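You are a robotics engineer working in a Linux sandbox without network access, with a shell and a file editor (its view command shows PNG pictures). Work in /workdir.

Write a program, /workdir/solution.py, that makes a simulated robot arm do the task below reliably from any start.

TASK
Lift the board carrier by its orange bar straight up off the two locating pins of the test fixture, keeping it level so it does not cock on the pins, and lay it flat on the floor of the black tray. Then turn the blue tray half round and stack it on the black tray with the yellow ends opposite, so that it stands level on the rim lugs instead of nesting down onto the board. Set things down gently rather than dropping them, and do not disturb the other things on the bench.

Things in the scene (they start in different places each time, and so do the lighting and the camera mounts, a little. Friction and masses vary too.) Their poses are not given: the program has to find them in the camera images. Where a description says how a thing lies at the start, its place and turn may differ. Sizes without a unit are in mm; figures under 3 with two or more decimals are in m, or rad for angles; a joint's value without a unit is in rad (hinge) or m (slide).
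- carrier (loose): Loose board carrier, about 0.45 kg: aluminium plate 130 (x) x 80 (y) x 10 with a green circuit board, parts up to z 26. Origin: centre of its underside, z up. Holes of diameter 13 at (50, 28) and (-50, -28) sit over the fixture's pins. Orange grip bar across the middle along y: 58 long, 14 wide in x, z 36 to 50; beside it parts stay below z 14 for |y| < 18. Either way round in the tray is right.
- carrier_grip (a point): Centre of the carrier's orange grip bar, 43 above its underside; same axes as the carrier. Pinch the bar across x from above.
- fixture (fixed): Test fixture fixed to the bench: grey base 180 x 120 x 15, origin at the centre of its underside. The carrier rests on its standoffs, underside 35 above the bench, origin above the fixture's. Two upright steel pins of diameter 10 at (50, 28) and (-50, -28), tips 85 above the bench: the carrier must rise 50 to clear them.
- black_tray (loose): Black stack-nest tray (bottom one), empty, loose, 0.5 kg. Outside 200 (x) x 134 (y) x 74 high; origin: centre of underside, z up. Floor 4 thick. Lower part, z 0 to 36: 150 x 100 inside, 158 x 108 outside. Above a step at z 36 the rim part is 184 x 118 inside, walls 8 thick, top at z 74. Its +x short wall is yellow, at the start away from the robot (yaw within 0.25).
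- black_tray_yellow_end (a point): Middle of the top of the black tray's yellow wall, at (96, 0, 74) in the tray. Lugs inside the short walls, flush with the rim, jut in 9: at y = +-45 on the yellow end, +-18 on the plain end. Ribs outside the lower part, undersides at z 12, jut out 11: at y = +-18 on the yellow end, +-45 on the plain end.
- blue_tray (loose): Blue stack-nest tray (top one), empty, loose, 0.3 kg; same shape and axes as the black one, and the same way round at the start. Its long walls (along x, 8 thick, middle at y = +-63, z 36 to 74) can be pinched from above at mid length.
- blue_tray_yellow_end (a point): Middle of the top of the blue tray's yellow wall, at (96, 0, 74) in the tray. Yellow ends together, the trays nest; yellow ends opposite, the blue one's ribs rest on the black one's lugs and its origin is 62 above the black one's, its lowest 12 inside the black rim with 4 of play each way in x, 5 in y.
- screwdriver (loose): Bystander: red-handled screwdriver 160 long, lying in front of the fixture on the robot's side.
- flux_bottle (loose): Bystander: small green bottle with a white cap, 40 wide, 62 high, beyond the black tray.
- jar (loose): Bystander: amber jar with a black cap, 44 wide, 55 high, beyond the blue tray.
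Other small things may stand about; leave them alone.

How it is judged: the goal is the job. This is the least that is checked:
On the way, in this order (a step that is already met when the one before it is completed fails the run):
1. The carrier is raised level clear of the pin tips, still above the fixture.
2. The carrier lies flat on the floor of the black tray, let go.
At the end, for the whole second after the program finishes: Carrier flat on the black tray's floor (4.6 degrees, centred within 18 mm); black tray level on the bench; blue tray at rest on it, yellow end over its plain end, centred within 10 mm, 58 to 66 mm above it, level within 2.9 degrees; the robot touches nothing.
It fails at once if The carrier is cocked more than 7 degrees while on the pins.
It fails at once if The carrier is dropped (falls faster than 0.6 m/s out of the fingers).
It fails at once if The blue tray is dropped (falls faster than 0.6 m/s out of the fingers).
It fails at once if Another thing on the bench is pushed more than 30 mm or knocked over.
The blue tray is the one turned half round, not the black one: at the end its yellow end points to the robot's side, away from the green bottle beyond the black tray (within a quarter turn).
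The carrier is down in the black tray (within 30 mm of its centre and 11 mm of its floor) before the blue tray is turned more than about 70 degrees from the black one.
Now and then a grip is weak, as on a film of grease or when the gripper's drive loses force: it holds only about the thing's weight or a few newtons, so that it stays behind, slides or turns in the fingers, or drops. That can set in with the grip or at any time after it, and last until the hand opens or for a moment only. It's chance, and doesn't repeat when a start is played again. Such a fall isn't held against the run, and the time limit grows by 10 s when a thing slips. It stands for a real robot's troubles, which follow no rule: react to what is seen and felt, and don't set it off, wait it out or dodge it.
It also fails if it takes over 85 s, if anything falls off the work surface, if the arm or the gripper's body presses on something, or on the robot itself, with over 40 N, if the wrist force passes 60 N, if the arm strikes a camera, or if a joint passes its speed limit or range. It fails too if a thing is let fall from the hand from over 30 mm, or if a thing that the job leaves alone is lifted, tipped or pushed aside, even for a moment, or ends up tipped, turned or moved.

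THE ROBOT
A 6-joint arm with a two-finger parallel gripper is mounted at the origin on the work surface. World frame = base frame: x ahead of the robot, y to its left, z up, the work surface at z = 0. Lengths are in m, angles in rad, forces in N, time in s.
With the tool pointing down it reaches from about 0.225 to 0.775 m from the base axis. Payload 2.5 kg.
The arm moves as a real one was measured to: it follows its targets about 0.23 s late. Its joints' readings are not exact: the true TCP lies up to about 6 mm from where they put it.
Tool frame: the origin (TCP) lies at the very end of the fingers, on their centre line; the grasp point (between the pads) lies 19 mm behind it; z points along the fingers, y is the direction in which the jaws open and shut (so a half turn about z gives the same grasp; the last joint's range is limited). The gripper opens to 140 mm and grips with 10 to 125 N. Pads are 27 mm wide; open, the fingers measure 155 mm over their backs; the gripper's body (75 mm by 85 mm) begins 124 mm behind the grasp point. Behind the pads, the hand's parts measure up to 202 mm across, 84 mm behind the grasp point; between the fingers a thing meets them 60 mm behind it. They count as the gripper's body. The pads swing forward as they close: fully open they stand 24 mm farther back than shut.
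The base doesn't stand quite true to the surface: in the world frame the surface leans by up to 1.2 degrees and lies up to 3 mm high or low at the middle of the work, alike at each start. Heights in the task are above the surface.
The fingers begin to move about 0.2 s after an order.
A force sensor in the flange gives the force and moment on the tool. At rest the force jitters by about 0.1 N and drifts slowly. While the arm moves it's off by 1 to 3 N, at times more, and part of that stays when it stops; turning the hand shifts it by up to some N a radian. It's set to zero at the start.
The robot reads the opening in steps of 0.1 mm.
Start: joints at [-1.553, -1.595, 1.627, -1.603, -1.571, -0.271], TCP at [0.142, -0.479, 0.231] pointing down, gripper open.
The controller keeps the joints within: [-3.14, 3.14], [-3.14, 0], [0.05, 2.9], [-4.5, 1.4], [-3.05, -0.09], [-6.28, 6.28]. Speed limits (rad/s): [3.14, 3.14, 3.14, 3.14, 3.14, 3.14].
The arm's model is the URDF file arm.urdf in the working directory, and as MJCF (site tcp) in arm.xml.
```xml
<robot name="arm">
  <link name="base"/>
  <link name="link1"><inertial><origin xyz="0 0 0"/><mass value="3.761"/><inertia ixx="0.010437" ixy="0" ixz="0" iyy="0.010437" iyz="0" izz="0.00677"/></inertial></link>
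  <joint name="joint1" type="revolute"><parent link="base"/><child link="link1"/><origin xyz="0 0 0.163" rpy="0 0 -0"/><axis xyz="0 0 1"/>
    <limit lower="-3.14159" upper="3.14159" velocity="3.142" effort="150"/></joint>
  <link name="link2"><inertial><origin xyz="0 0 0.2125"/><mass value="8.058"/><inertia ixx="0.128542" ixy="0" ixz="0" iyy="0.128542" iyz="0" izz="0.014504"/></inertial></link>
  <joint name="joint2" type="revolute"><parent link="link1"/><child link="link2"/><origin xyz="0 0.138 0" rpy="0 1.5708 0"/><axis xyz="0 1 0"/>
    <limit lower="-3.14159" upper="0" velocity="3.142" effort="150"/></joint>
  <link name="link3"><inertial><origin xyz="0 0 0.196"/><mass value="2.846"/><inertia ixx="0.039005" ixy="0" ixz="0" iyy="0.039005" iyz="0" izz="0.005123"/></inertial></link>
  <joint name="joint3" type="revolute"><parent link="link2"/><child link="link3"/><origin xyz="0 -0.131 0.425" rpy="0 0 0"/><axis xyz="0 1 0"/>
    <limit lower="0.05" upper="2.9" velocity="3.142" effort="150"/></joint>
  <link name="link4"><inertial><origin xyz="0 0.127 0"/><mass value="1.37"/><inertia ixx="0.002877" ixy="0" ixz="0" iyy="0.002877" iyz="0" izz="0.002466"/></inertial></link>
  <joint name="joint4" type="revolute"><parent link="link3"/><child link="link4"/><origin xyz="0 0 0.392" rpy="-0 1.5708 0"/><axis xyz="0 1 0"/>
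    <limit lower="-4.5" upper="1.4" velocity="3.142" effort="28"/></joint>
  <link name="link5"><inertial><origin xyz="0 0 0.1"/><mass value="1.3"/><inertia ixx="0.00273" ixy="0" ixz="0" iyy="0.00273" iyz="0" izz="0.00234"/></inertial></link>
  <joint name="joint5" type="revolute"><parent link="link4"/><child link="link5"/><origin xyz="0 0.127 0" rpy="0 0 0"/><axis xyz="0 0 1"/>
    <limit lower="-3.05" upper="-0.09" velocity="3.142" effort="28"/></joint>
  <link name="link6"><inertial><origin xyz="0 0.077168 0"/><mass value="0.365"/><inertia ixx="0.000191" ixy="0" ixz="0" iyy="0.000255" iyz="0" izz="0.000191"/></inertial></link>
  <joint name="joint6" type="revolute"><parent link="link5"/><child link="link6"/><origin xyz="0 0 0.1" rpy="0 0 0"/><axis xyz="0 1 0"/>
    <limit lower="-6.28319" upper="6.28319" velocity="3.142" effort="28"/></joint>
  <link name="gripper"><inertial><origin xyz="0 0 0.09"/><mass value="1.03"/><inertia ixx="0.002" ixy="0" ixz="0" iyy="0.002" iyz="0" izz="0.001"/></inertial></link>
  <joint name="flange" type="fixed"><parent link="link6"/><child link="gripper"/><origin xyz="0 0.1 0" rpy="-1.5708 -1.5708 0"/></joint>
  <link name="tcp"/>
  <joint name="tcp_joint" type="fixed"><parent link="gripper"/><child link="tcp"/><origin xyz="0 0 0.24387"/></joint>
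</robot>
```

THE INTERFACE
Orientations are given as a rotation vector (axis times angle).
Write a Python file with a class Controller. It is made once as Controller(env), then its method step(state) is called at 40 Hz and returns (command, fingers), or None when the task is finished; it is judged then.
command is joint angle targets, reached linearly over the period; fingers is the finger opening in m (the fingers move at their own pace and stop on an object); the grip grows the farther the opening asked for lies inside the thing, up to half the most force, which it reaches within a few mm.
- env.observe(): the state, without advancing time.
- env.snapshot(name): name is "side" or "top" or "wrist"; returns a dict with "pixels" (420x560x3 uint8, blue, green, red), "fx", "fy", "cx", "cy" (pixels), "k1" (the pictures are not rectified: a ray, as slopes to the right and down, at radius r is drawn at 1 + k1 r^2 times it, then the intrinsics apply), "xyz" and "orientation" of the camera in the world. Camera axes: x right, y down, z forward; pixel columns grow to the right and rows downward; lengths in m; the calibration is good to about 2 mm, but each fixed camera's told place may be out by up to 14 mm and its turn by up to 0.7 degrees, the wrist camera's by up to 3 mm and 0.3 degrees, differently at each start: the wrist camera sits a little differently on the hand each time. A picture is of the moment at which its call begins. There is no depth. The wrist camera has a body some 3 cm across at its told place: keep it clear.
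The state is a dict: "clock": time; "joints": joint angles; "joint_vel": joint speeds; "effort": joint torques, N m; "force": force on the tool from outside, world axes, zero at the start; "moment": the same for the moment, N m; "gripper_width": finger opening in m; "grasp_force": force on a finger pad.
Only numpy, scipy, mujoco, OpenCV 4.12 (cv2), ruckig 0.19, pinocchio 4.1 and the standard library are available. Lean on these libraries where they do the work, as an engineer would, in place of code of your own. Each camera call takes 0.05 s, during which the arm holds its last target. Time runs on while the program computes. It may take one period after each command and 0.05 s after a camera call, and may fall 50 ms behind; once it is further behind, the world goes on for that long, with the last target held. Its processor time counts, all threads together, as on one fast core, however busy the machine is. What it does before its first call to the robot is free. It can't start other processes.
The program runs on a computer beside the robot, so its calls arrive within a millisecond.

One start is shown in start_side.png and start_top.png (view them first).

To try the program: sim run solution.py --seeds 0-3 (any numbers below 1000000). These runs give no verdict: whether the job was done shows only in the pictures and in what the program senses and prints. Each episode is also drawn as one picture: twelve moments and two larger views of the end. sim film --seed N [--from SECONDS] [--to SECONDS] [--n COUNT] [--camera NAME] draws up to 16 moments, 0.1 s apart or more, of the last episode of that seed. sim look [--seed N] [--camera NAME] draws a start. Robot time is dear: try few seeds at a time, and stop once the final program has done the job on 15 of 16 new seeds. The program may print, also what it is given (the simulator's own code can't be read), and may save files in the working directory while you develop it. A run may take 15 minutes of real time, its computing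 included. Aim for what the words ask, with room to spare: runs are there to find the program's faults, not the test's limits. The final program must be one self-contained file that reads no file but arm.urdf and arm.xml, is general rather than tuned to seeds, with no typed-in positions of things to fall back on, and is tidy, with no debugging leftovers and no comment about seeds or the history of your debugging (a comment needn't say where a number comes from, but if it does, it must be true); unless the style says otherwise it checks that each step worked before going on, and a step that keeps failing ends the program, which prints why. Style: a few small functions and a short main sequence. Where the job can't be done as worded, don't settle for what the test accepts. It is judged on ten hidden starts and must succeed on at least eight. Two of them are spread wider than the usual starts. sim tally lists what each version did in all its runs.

View /workdir/start_side.png

View /workdir/start_top.png

```bash
cd /workdir; ls -la; cat arm.xml; sim --help; nproc; python3 -V
```

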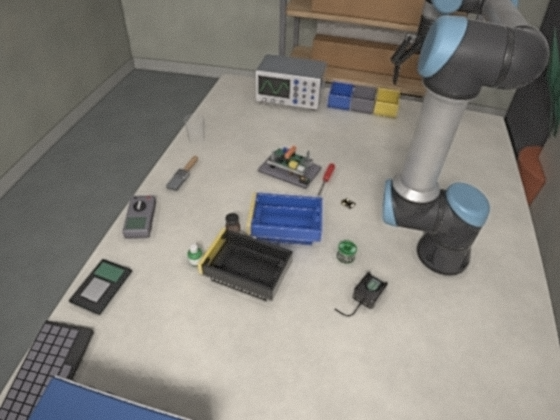

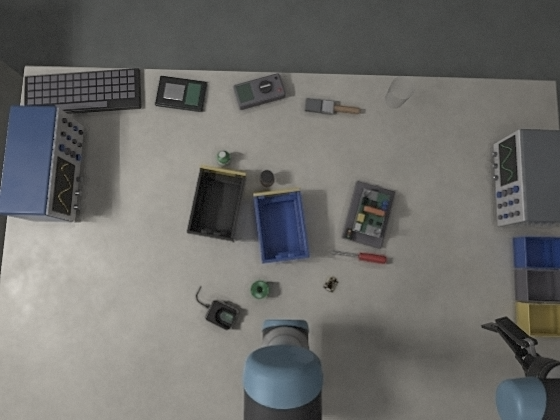

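```text
total 636
drwxr-xr-x  3 agent agent   4096 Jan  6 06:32 .
drwxr-xr-x 23 root  root    4096 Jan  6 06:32 ..
-rw-r--r--  1 agent agent   2854 Jan  1  1970 arm.urdf
-rw-r--r--  1 agent agent   1910 Jan  1  1970 arm.xml
drwxr-xr-x  2 agent agent   4096 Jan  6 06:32 pics
-rw-r--r--  1 agent agent 335644 Jan  1  1970 start_side.png
-rw-r--r--  1 agent agent 292772 Jan  1  1970 start_top.png
<mujoco model="arm">
  <compiler angle="radian" eulerseq="XYZ"/>
  <worldbody>
    <body name="link1" pos="0 0 0.163" euler="0 0 -0">
      <joint name="joint1" axis="0 0 1" range="-3.14159 3.14159" armature="2.92"/>
      <inertial pos="0 0 0" mass="3.761" fullinertia="0.010437 0.010437 0.00677 0 0 0"/>
      <body name="link2" pos="0 0.138 0" euler="0 1.5708 0">
        <joint name="joint2" axis="0 1 0" range="-3.14159 0" armature="2.93"/>
        <inertial pos="0 0 0.2125" mass="8.058" fullinertia="0.128542 0.128542 0.014504 0 0 0"/>
        <body name="link3" pos="0 -0.131 0.425" euler="0 0 0">
          <joint name="joint3" axis="0 1 0" range="0.05 2.9" armature="2.59"/>
          <inertial pos="0 0 0.196" mass="2.846" fullinertia="0.039005 0.039005 0.005123 0 0 0"/>
          <body name="link4" pos="0 0 0.392" euler="-0 1.5708 0">
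            <joint name="joint4" axis="0 1 0" range="-4.5 1.4" armature="0.304"/>
            <inertial pos="0 0.127 0" mass="1.37" fullinertia="0.002877 0.002877 0.002466 0 0 0"/>
            <body name="link5" pos="0 0.127 0" euler="0 0 0">
              <joint name="joint5" axis="0 0 1" range="-3.05 -0.09" armature="0.299"/>
              <inertial pos="0 0 0.1" mass="1.3" fullinertia="0.00273 0.00273 0.00234 0 0 0"/>
              <body name="link6" pos="0 0 0.1" euler="0 0 0">
                <joint name="joint6" axis="0 1 0" range="-6.28319 6.28319" armature="0.292"/>
                <inertial pos="0 0.077168 0" mass="0.365" fullinertia="0.000191 0.000255 0.000191 0 0 0"/>
                <body name="gripper" pos="0 0.1 0" euler="-1.5708 -1.5708 0">
                  <inertial pos="0 0 0.090" mass="1.03" diaginertia="0.002 0.002 0.001"/>
                  <site name="tcp" pos="0 0 0.24387"/>
                </body>
              </body>
            </body>
          </body>
        </body>
      </body>
    </body>
  </worldbody>
</mujoco>usage: sim [-h] {run,look,film,tally} ...

positional arguments:
  {run,look,film,tally}

options:
  -h, --help            show this help message and exit
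4
Python 3.13.15
```

```bash
cd /workdir; sim run --help; sim look --help; sim film --help; sim tally --help; ls pics; python3 -c "import cv2,mujoco,ruckig,pinocchio,scipy; print(cv2.__version__, mujoco.__version__, scipy.__version__)"; python3 -c "import matplotlib; print('mpl')"
```

```text
usage: sim run [-h] [--seeds SEEDS] [--film] program

positional arguments:
  program

options:
  -h, --help     show this help message and exit
  --seeds SEEDS
  --film
usage: sim look [-h] [--seed SEED] [--camera CAMERA]

options:
  -h, --help       show this help message and exit
  --seed SEED
  --camera CAMERA
usage: sim film [-h] [--seed SEED] [--from START] [--to STOP] [--n N]
                [--camera CAMERA]

options:
  -h, --help       show this help message and exit
  --seed SEED
  --from START
  --to STOP
  --n N
  --camera CAMERA
usage: sim tally [-h] [program]

positional arguments:
  program

options:
  -h, --help  show this help message and exit
4.12.0 3.10.0 1.16.1
Traceback (most recent call last):
  File "<string>", line 1, in <module>
    import matplotlib; print('mpl')
    ^^^^^^^^^^^^^^^^^
ModuleNotFoundError: No module named 'matplotlib'
```

```bash
cd /workdir; for s in 1 2 3 4; do sim look --seed $s --camera top; done; sim look --seed 1 --camera wrist; sim look --seed 1; ls pics
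```

```text
picture: /workdir/pics/look_1.png
picture: /workdir/pics/look_2.png
picture: /workdir/pics/look_3.png
picture: /workdir/pics/look_4.png
picture: /workdir/pics/look_5.png
picture: /workdir/pics/look_6.png
look_1.png
look_2.png
look_3.png
look_4.png
look_5.png
look_6.png
```

```bash
cd /workdir; python3 -c "
import cv2,numpy as np
a=[cv2.imread(f'pics/look_{i}.png') for i in range(1,7)]
print([x.shape for x in a])
cv2.imwrite('m.png',np.vstack([np.hstack(a[0:2]),np.hstack(a[2:4])]))"
```

View /workdir/m.png

View /workdir/pics/look_5.png

```text
[(420, 560, 3), (420, 560, 3), (420, 560, 3), (420, 560, 3), (420, 560, 3), (420, 560, 3)]
```

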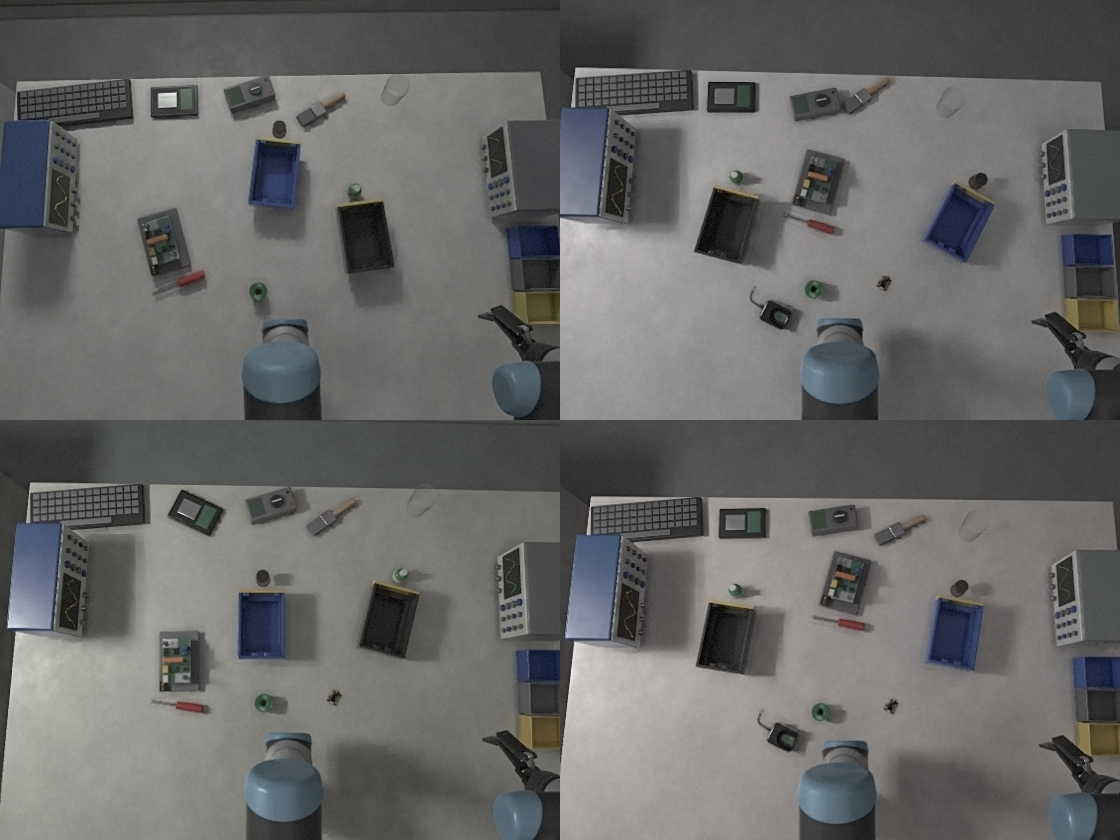

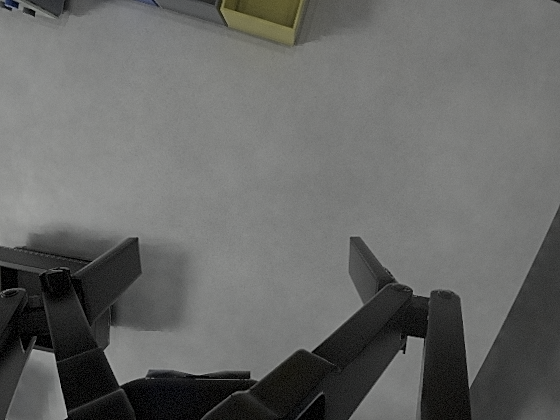

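```bash
cd /workdir; mkdir -p data; cat > probe0.py <<'E'
import numpy as np, pickle, mujoco, time
from scipy.spatial.transform import Rotation as R
np.set_printoptions(precision=4,suppress=True)
class Controller:
    def __init__(s,env):
        m=mujoco.MjModel.from_xml_path('arm.xml');d=mujoco.MjData(m)
        st=env.observe();print(st)
        d.qpos[:]=st['joints'];mujoco.mj_kinematics(m,d)
        p=d.site_xpos[0];M=d.site_xmat[0].reshape(3,3);print(p,M)
        out={'st':st}
        for n in ['top','side','wrist']:
            c=env.snapshot(n);out[n]=c
            print(n,{k:v for k,v in c.items() if k!='pixels'})
        print('cam in tool',M.T@(np.array(c['xyz'])-p),M.T@R.from_rotvec(c['orientation']).as_matrix())
        pickle.dump(out,open(f'data/p0_{time.time():.2f}.pkl','wb'))
    def step(s,st): return None
E
sim run probe0.py --seeds 1-2; ls data
```

```text
seed 1: ran (1.45 s)
  peaks (forces smoothed over 0.04 s; joint_speed as a share of its limit): {'wrist_N': 0.02, 'joint_speed': 0.0}
  printed:
    {'clock': 0.0, 'joints': array([-1.5533, -1.5945,  1.6272, -1.6035, -1.5708, -0.2713]), 'joint_vel': array([-0.0002,  0.0003, -0.001 ,  0.    ,  0.0007,  0.0007]), 'effort': array([  0.1131, -21.9628, -23.7436,  -2.6701,   0.0363,   0.0049]), 'force': array([0., 0., 0.]), 'moment': array([0.0047, 0.0031, 0.0018]), 'grasp_force': 0.0, 'gripper_width': 0.14005599999999999}
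    [ 0.1424 -0.4793  0.2312] [[ 0.2848 -0.9586 -0.    ]
     [-0.9586 -0.2848  0.    ]
     [-0.      0.     -1.    ]]
    top {'fx': 407.03732398709747, 'fy': 407.03732398709747, 'cx': 275.0041374222529, 'cy': 216.15625883902996, 'k1': -0.012566674182039808, 'xyz': array([0.3183, 0.0219, 1.2248]), 'orientation': array([-2.1239,  2.1696, -0.123 ])}
    side {'fx': 416.3537343054482, 'fy': 416.3537343054482, 'cx': 277.09657248076627, 'cy': 209.68310862442806, 'k1': -0.12844209431248257, 'xyz': array([0.3003, 0.7998, 0.908 ]), 'orientation': array([-0.312 ,  2.826 , -1.1258])}
    wrist {'fx': 317.3974966384994, 'fy': 317.3974966384994, 'cx': 280.4075647972721, 'cy': 209.6806657229536, 'k1': -0.05525506327287581, 'xyz': array([ 0.1426, -0.56  ,  0.4554]), 'orientation': array([ 0.4462, -3.054 , -0.3609])}
    cam in tool [ 0.0774  0.0228 -0.2242] [[ 0.0014 -0.9724 -0.2331]
     [ 1.      0.0013  0.0005]
     [-0.0002 -0.2331  0.9724]]
seed 2: ran (1.45 s)
  peaks (forces smoothed over 0.04 s; joint_speed as a share of its limit): {'wrist_N': 0.02, 'joint_speed': 0.0}
  printed:
    {'clock': 0.0, 'joints': array([-1.5533, -1.5945,  1.6272, -1.6035, -1.5708, -0.2713]), 'joint_vel': array([-0.0003, -0.0002,  0.0003,  0.0004,  0.0003, -0.0008]), 'effort': array([  0.112 , -21.9674, -23.7463,  -2.671 ,   0.031 ,  -0.0037]), 'force': array([0., 0., 0.]), 'moment': array([-0.0001,  0.0007,  0.0005]), 'grasp_force': 0.0, 'gripper_width': 0.14005599999999999}
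    [ 0.1424 -0.4793  0.2312] [[ 0.2848 -0.9586 -0.    ]
     [-0.9586 -0.2848  0.    ]
     [-0.      0.     -1.    ]]
    top {'fx': 407.03732398709747, 'fy': 407.03732398709747, 'cx': 275.0041374222529, 'cy': 216.15625883902996, 'k1': -0.012566674182039808, 'xyz': array([0.3367, 0.0344, 1.2405]), 'orientation': array([-2.1744,  2.1485, -0.1553])}
    side {'fx': 416.3537343054482, 'fy': 416.3537343054482, 'cx': 277.09657248076627, 'cy': 209.68310862442806, 'k1': -0.12844209431248257, 'xyz': array([0.2999, 0.8076, 0.9317]), 'orientation': array([-0.3702,  2.8154, -1.1204])}
    wrist {'fx': 317.3974966384994, 'fy': 317.3974966384994, 'cx': 280.4075647972721, 'cy': 209.6806657229536, 'k1': -0.05525506327287581, 'xyz': array([ 0.1426, -0.56  ,  0.4554]), 'orientation': array([ 0.4462, -3.054 , -0.3609])}
    cam in tool [ 0.0774  0.0228 -0.2242] [[ 0.0014 -0.9724 -0.2331]
     [ 1.      0.0013  0.0005]
     [-0.0002 -0.2331  0.9724]]
2 run
p0_1799217232.37.pkl
p0_1799217232.44.pkl
```

```bash
cd /workdir; for s in $(seq 5 24); do sim look --seed $s --camera top >/dev/null; done; python3 -c "
import cv2,numpy as np
a=[cv2.imread(f'pics/look_{i}.png')[70:350,90:490] for i in range(7,27)]
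cv2.imwrite('m.png',np.vstack([np.hstack(a[i:i+4]) for i in range(0,20,4)]))"
```

View /workdir/m.png

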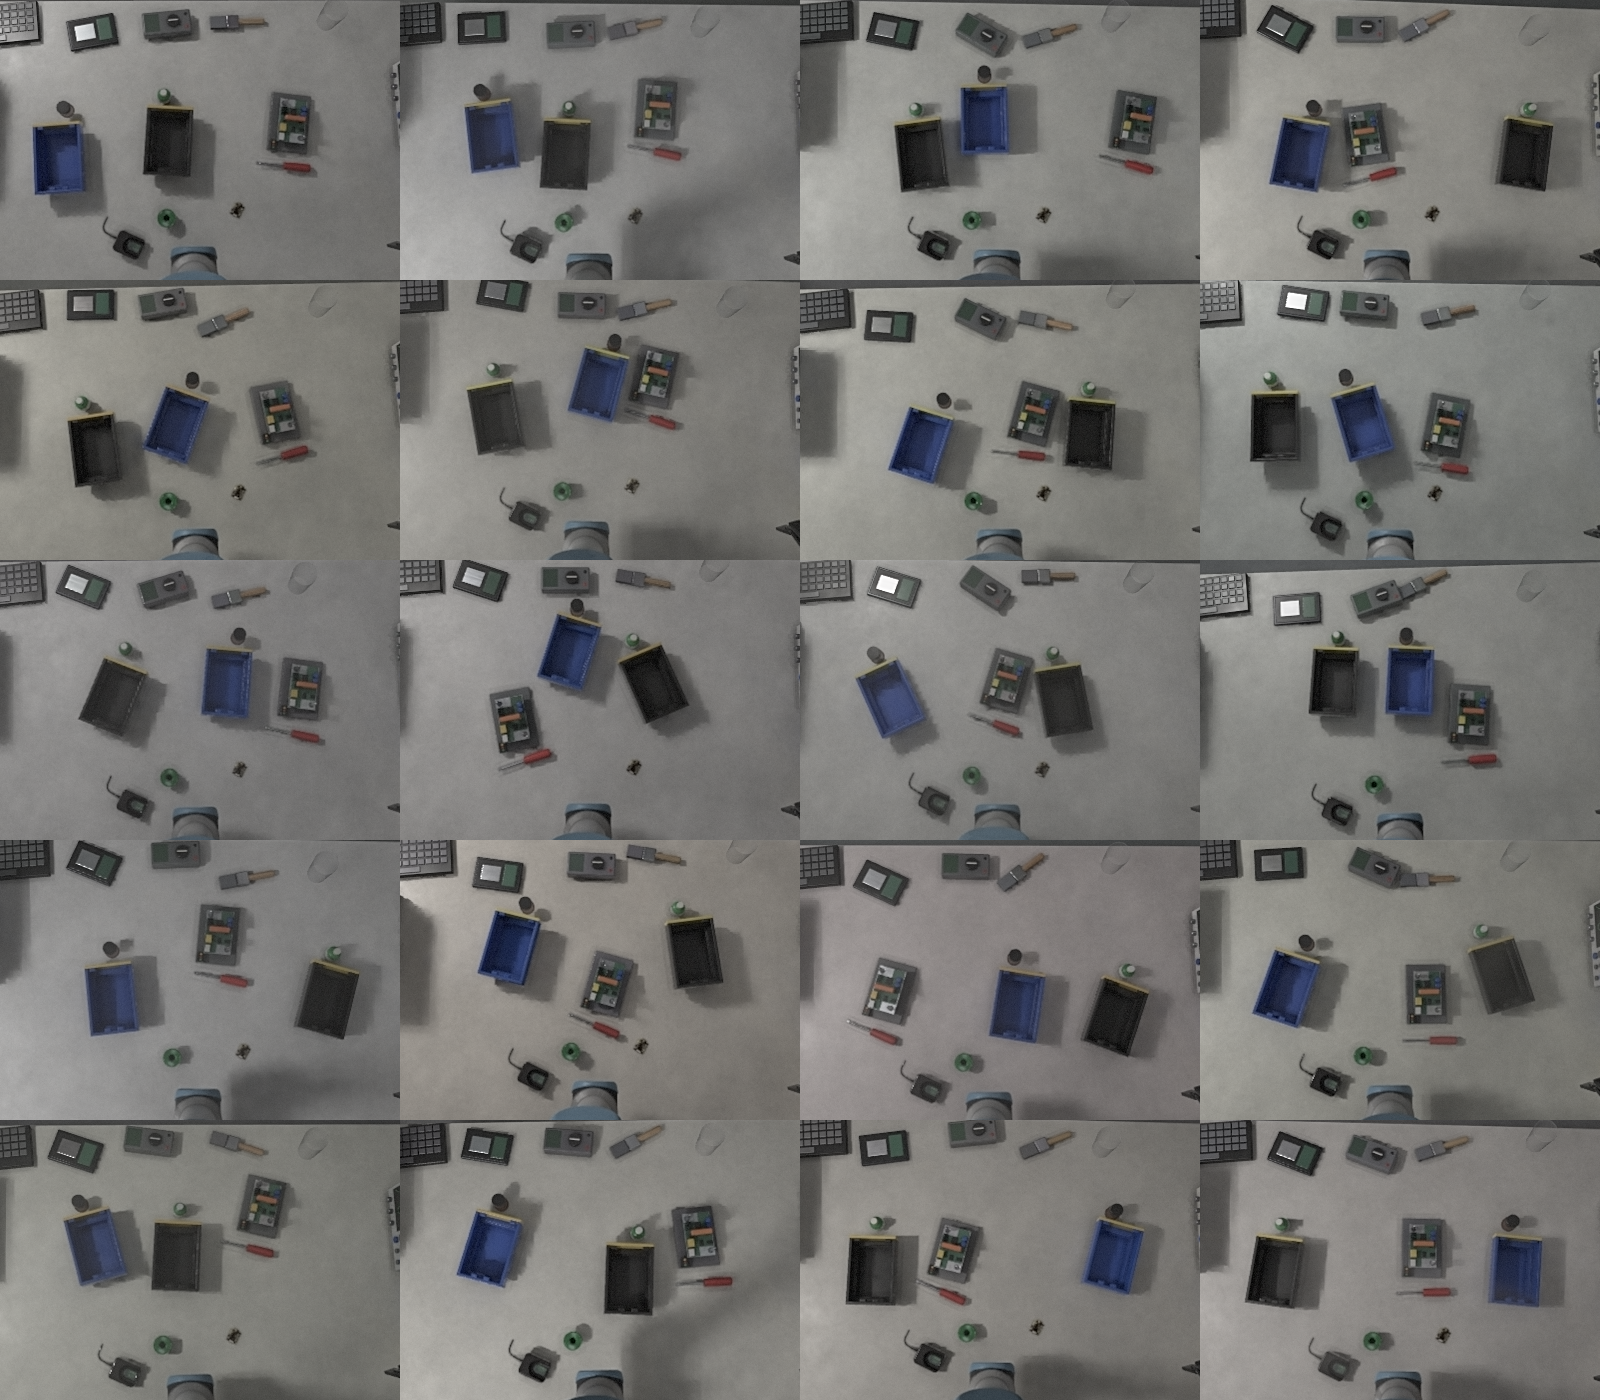

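```bash
cd /workdir; cat > t0.py <<'E'
import cv2,numpy as np,pickle,glob
from scipy.spatial.transform import Rotation as R
cam=pickle.load(open(sorted(glob.glob('data/p0*'))[0],'rb'))['top']
def project(cam,P):
    Q=(P-cam['xyz'])@R.from_rotvec(cam['orientation']).as_matrix()
    s=Q[...,:2]/Q[...,2:]
    s=s*(1+cam['k1']*(s**2).sum(-1,keepdims=True))
    return s*[cam['fx'],cam['fy']]+[cam['cx'],cam['cy']]
xs=np.arange(.2,.8,.003);ys=np.arange(-.55,.55,.003)
X,Y=np.meshgrid(xs,ys,indexing='ij')
uv=project(cam,np.dstack([X,Y,0*X+.074])).astype(np.float32)
rows=[]
for i in [8,12,15,17,21,22]:
    im=cv2.remap(cv2.imread(f'pics/look_{i}.png'),uv,None,cv2.INTER_LINEAR).astype(np.float32)
    bg=np.median(im.reshape(-1,3),0); n=im/bg
    b,g,r=cv2.split(n)
    blue=b-np.maximum(g,r); yel=np.minimum(r,g)-b-abs(r-g); ora=np.minimum(r-g,2*(g-b))
    f=np.dstack([blue,yel,ora])*500
    rows.append(np.hstack([im,f]).clip(0,255).astype(np.uint8))
cv2.imwrite('m.png',np.hstack([np.vstack(rows[:3]),np.vstack(rows[3:])]))
a=[cv2.resize(cv2.imread(f'pics/look_{i}.png')[140:260,150:430],None,fx=3,fy=3,interpolation=cv2.INTER_CUBIC) for i in [8,12,15,17]]
cv2.imwrite('m2.png',np.vstack([np.hstack(a[:2]),np.hstack(a[2:])]))
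E
python3 t0.py
```

View /workdir/m.png

View /workdir/m2.png

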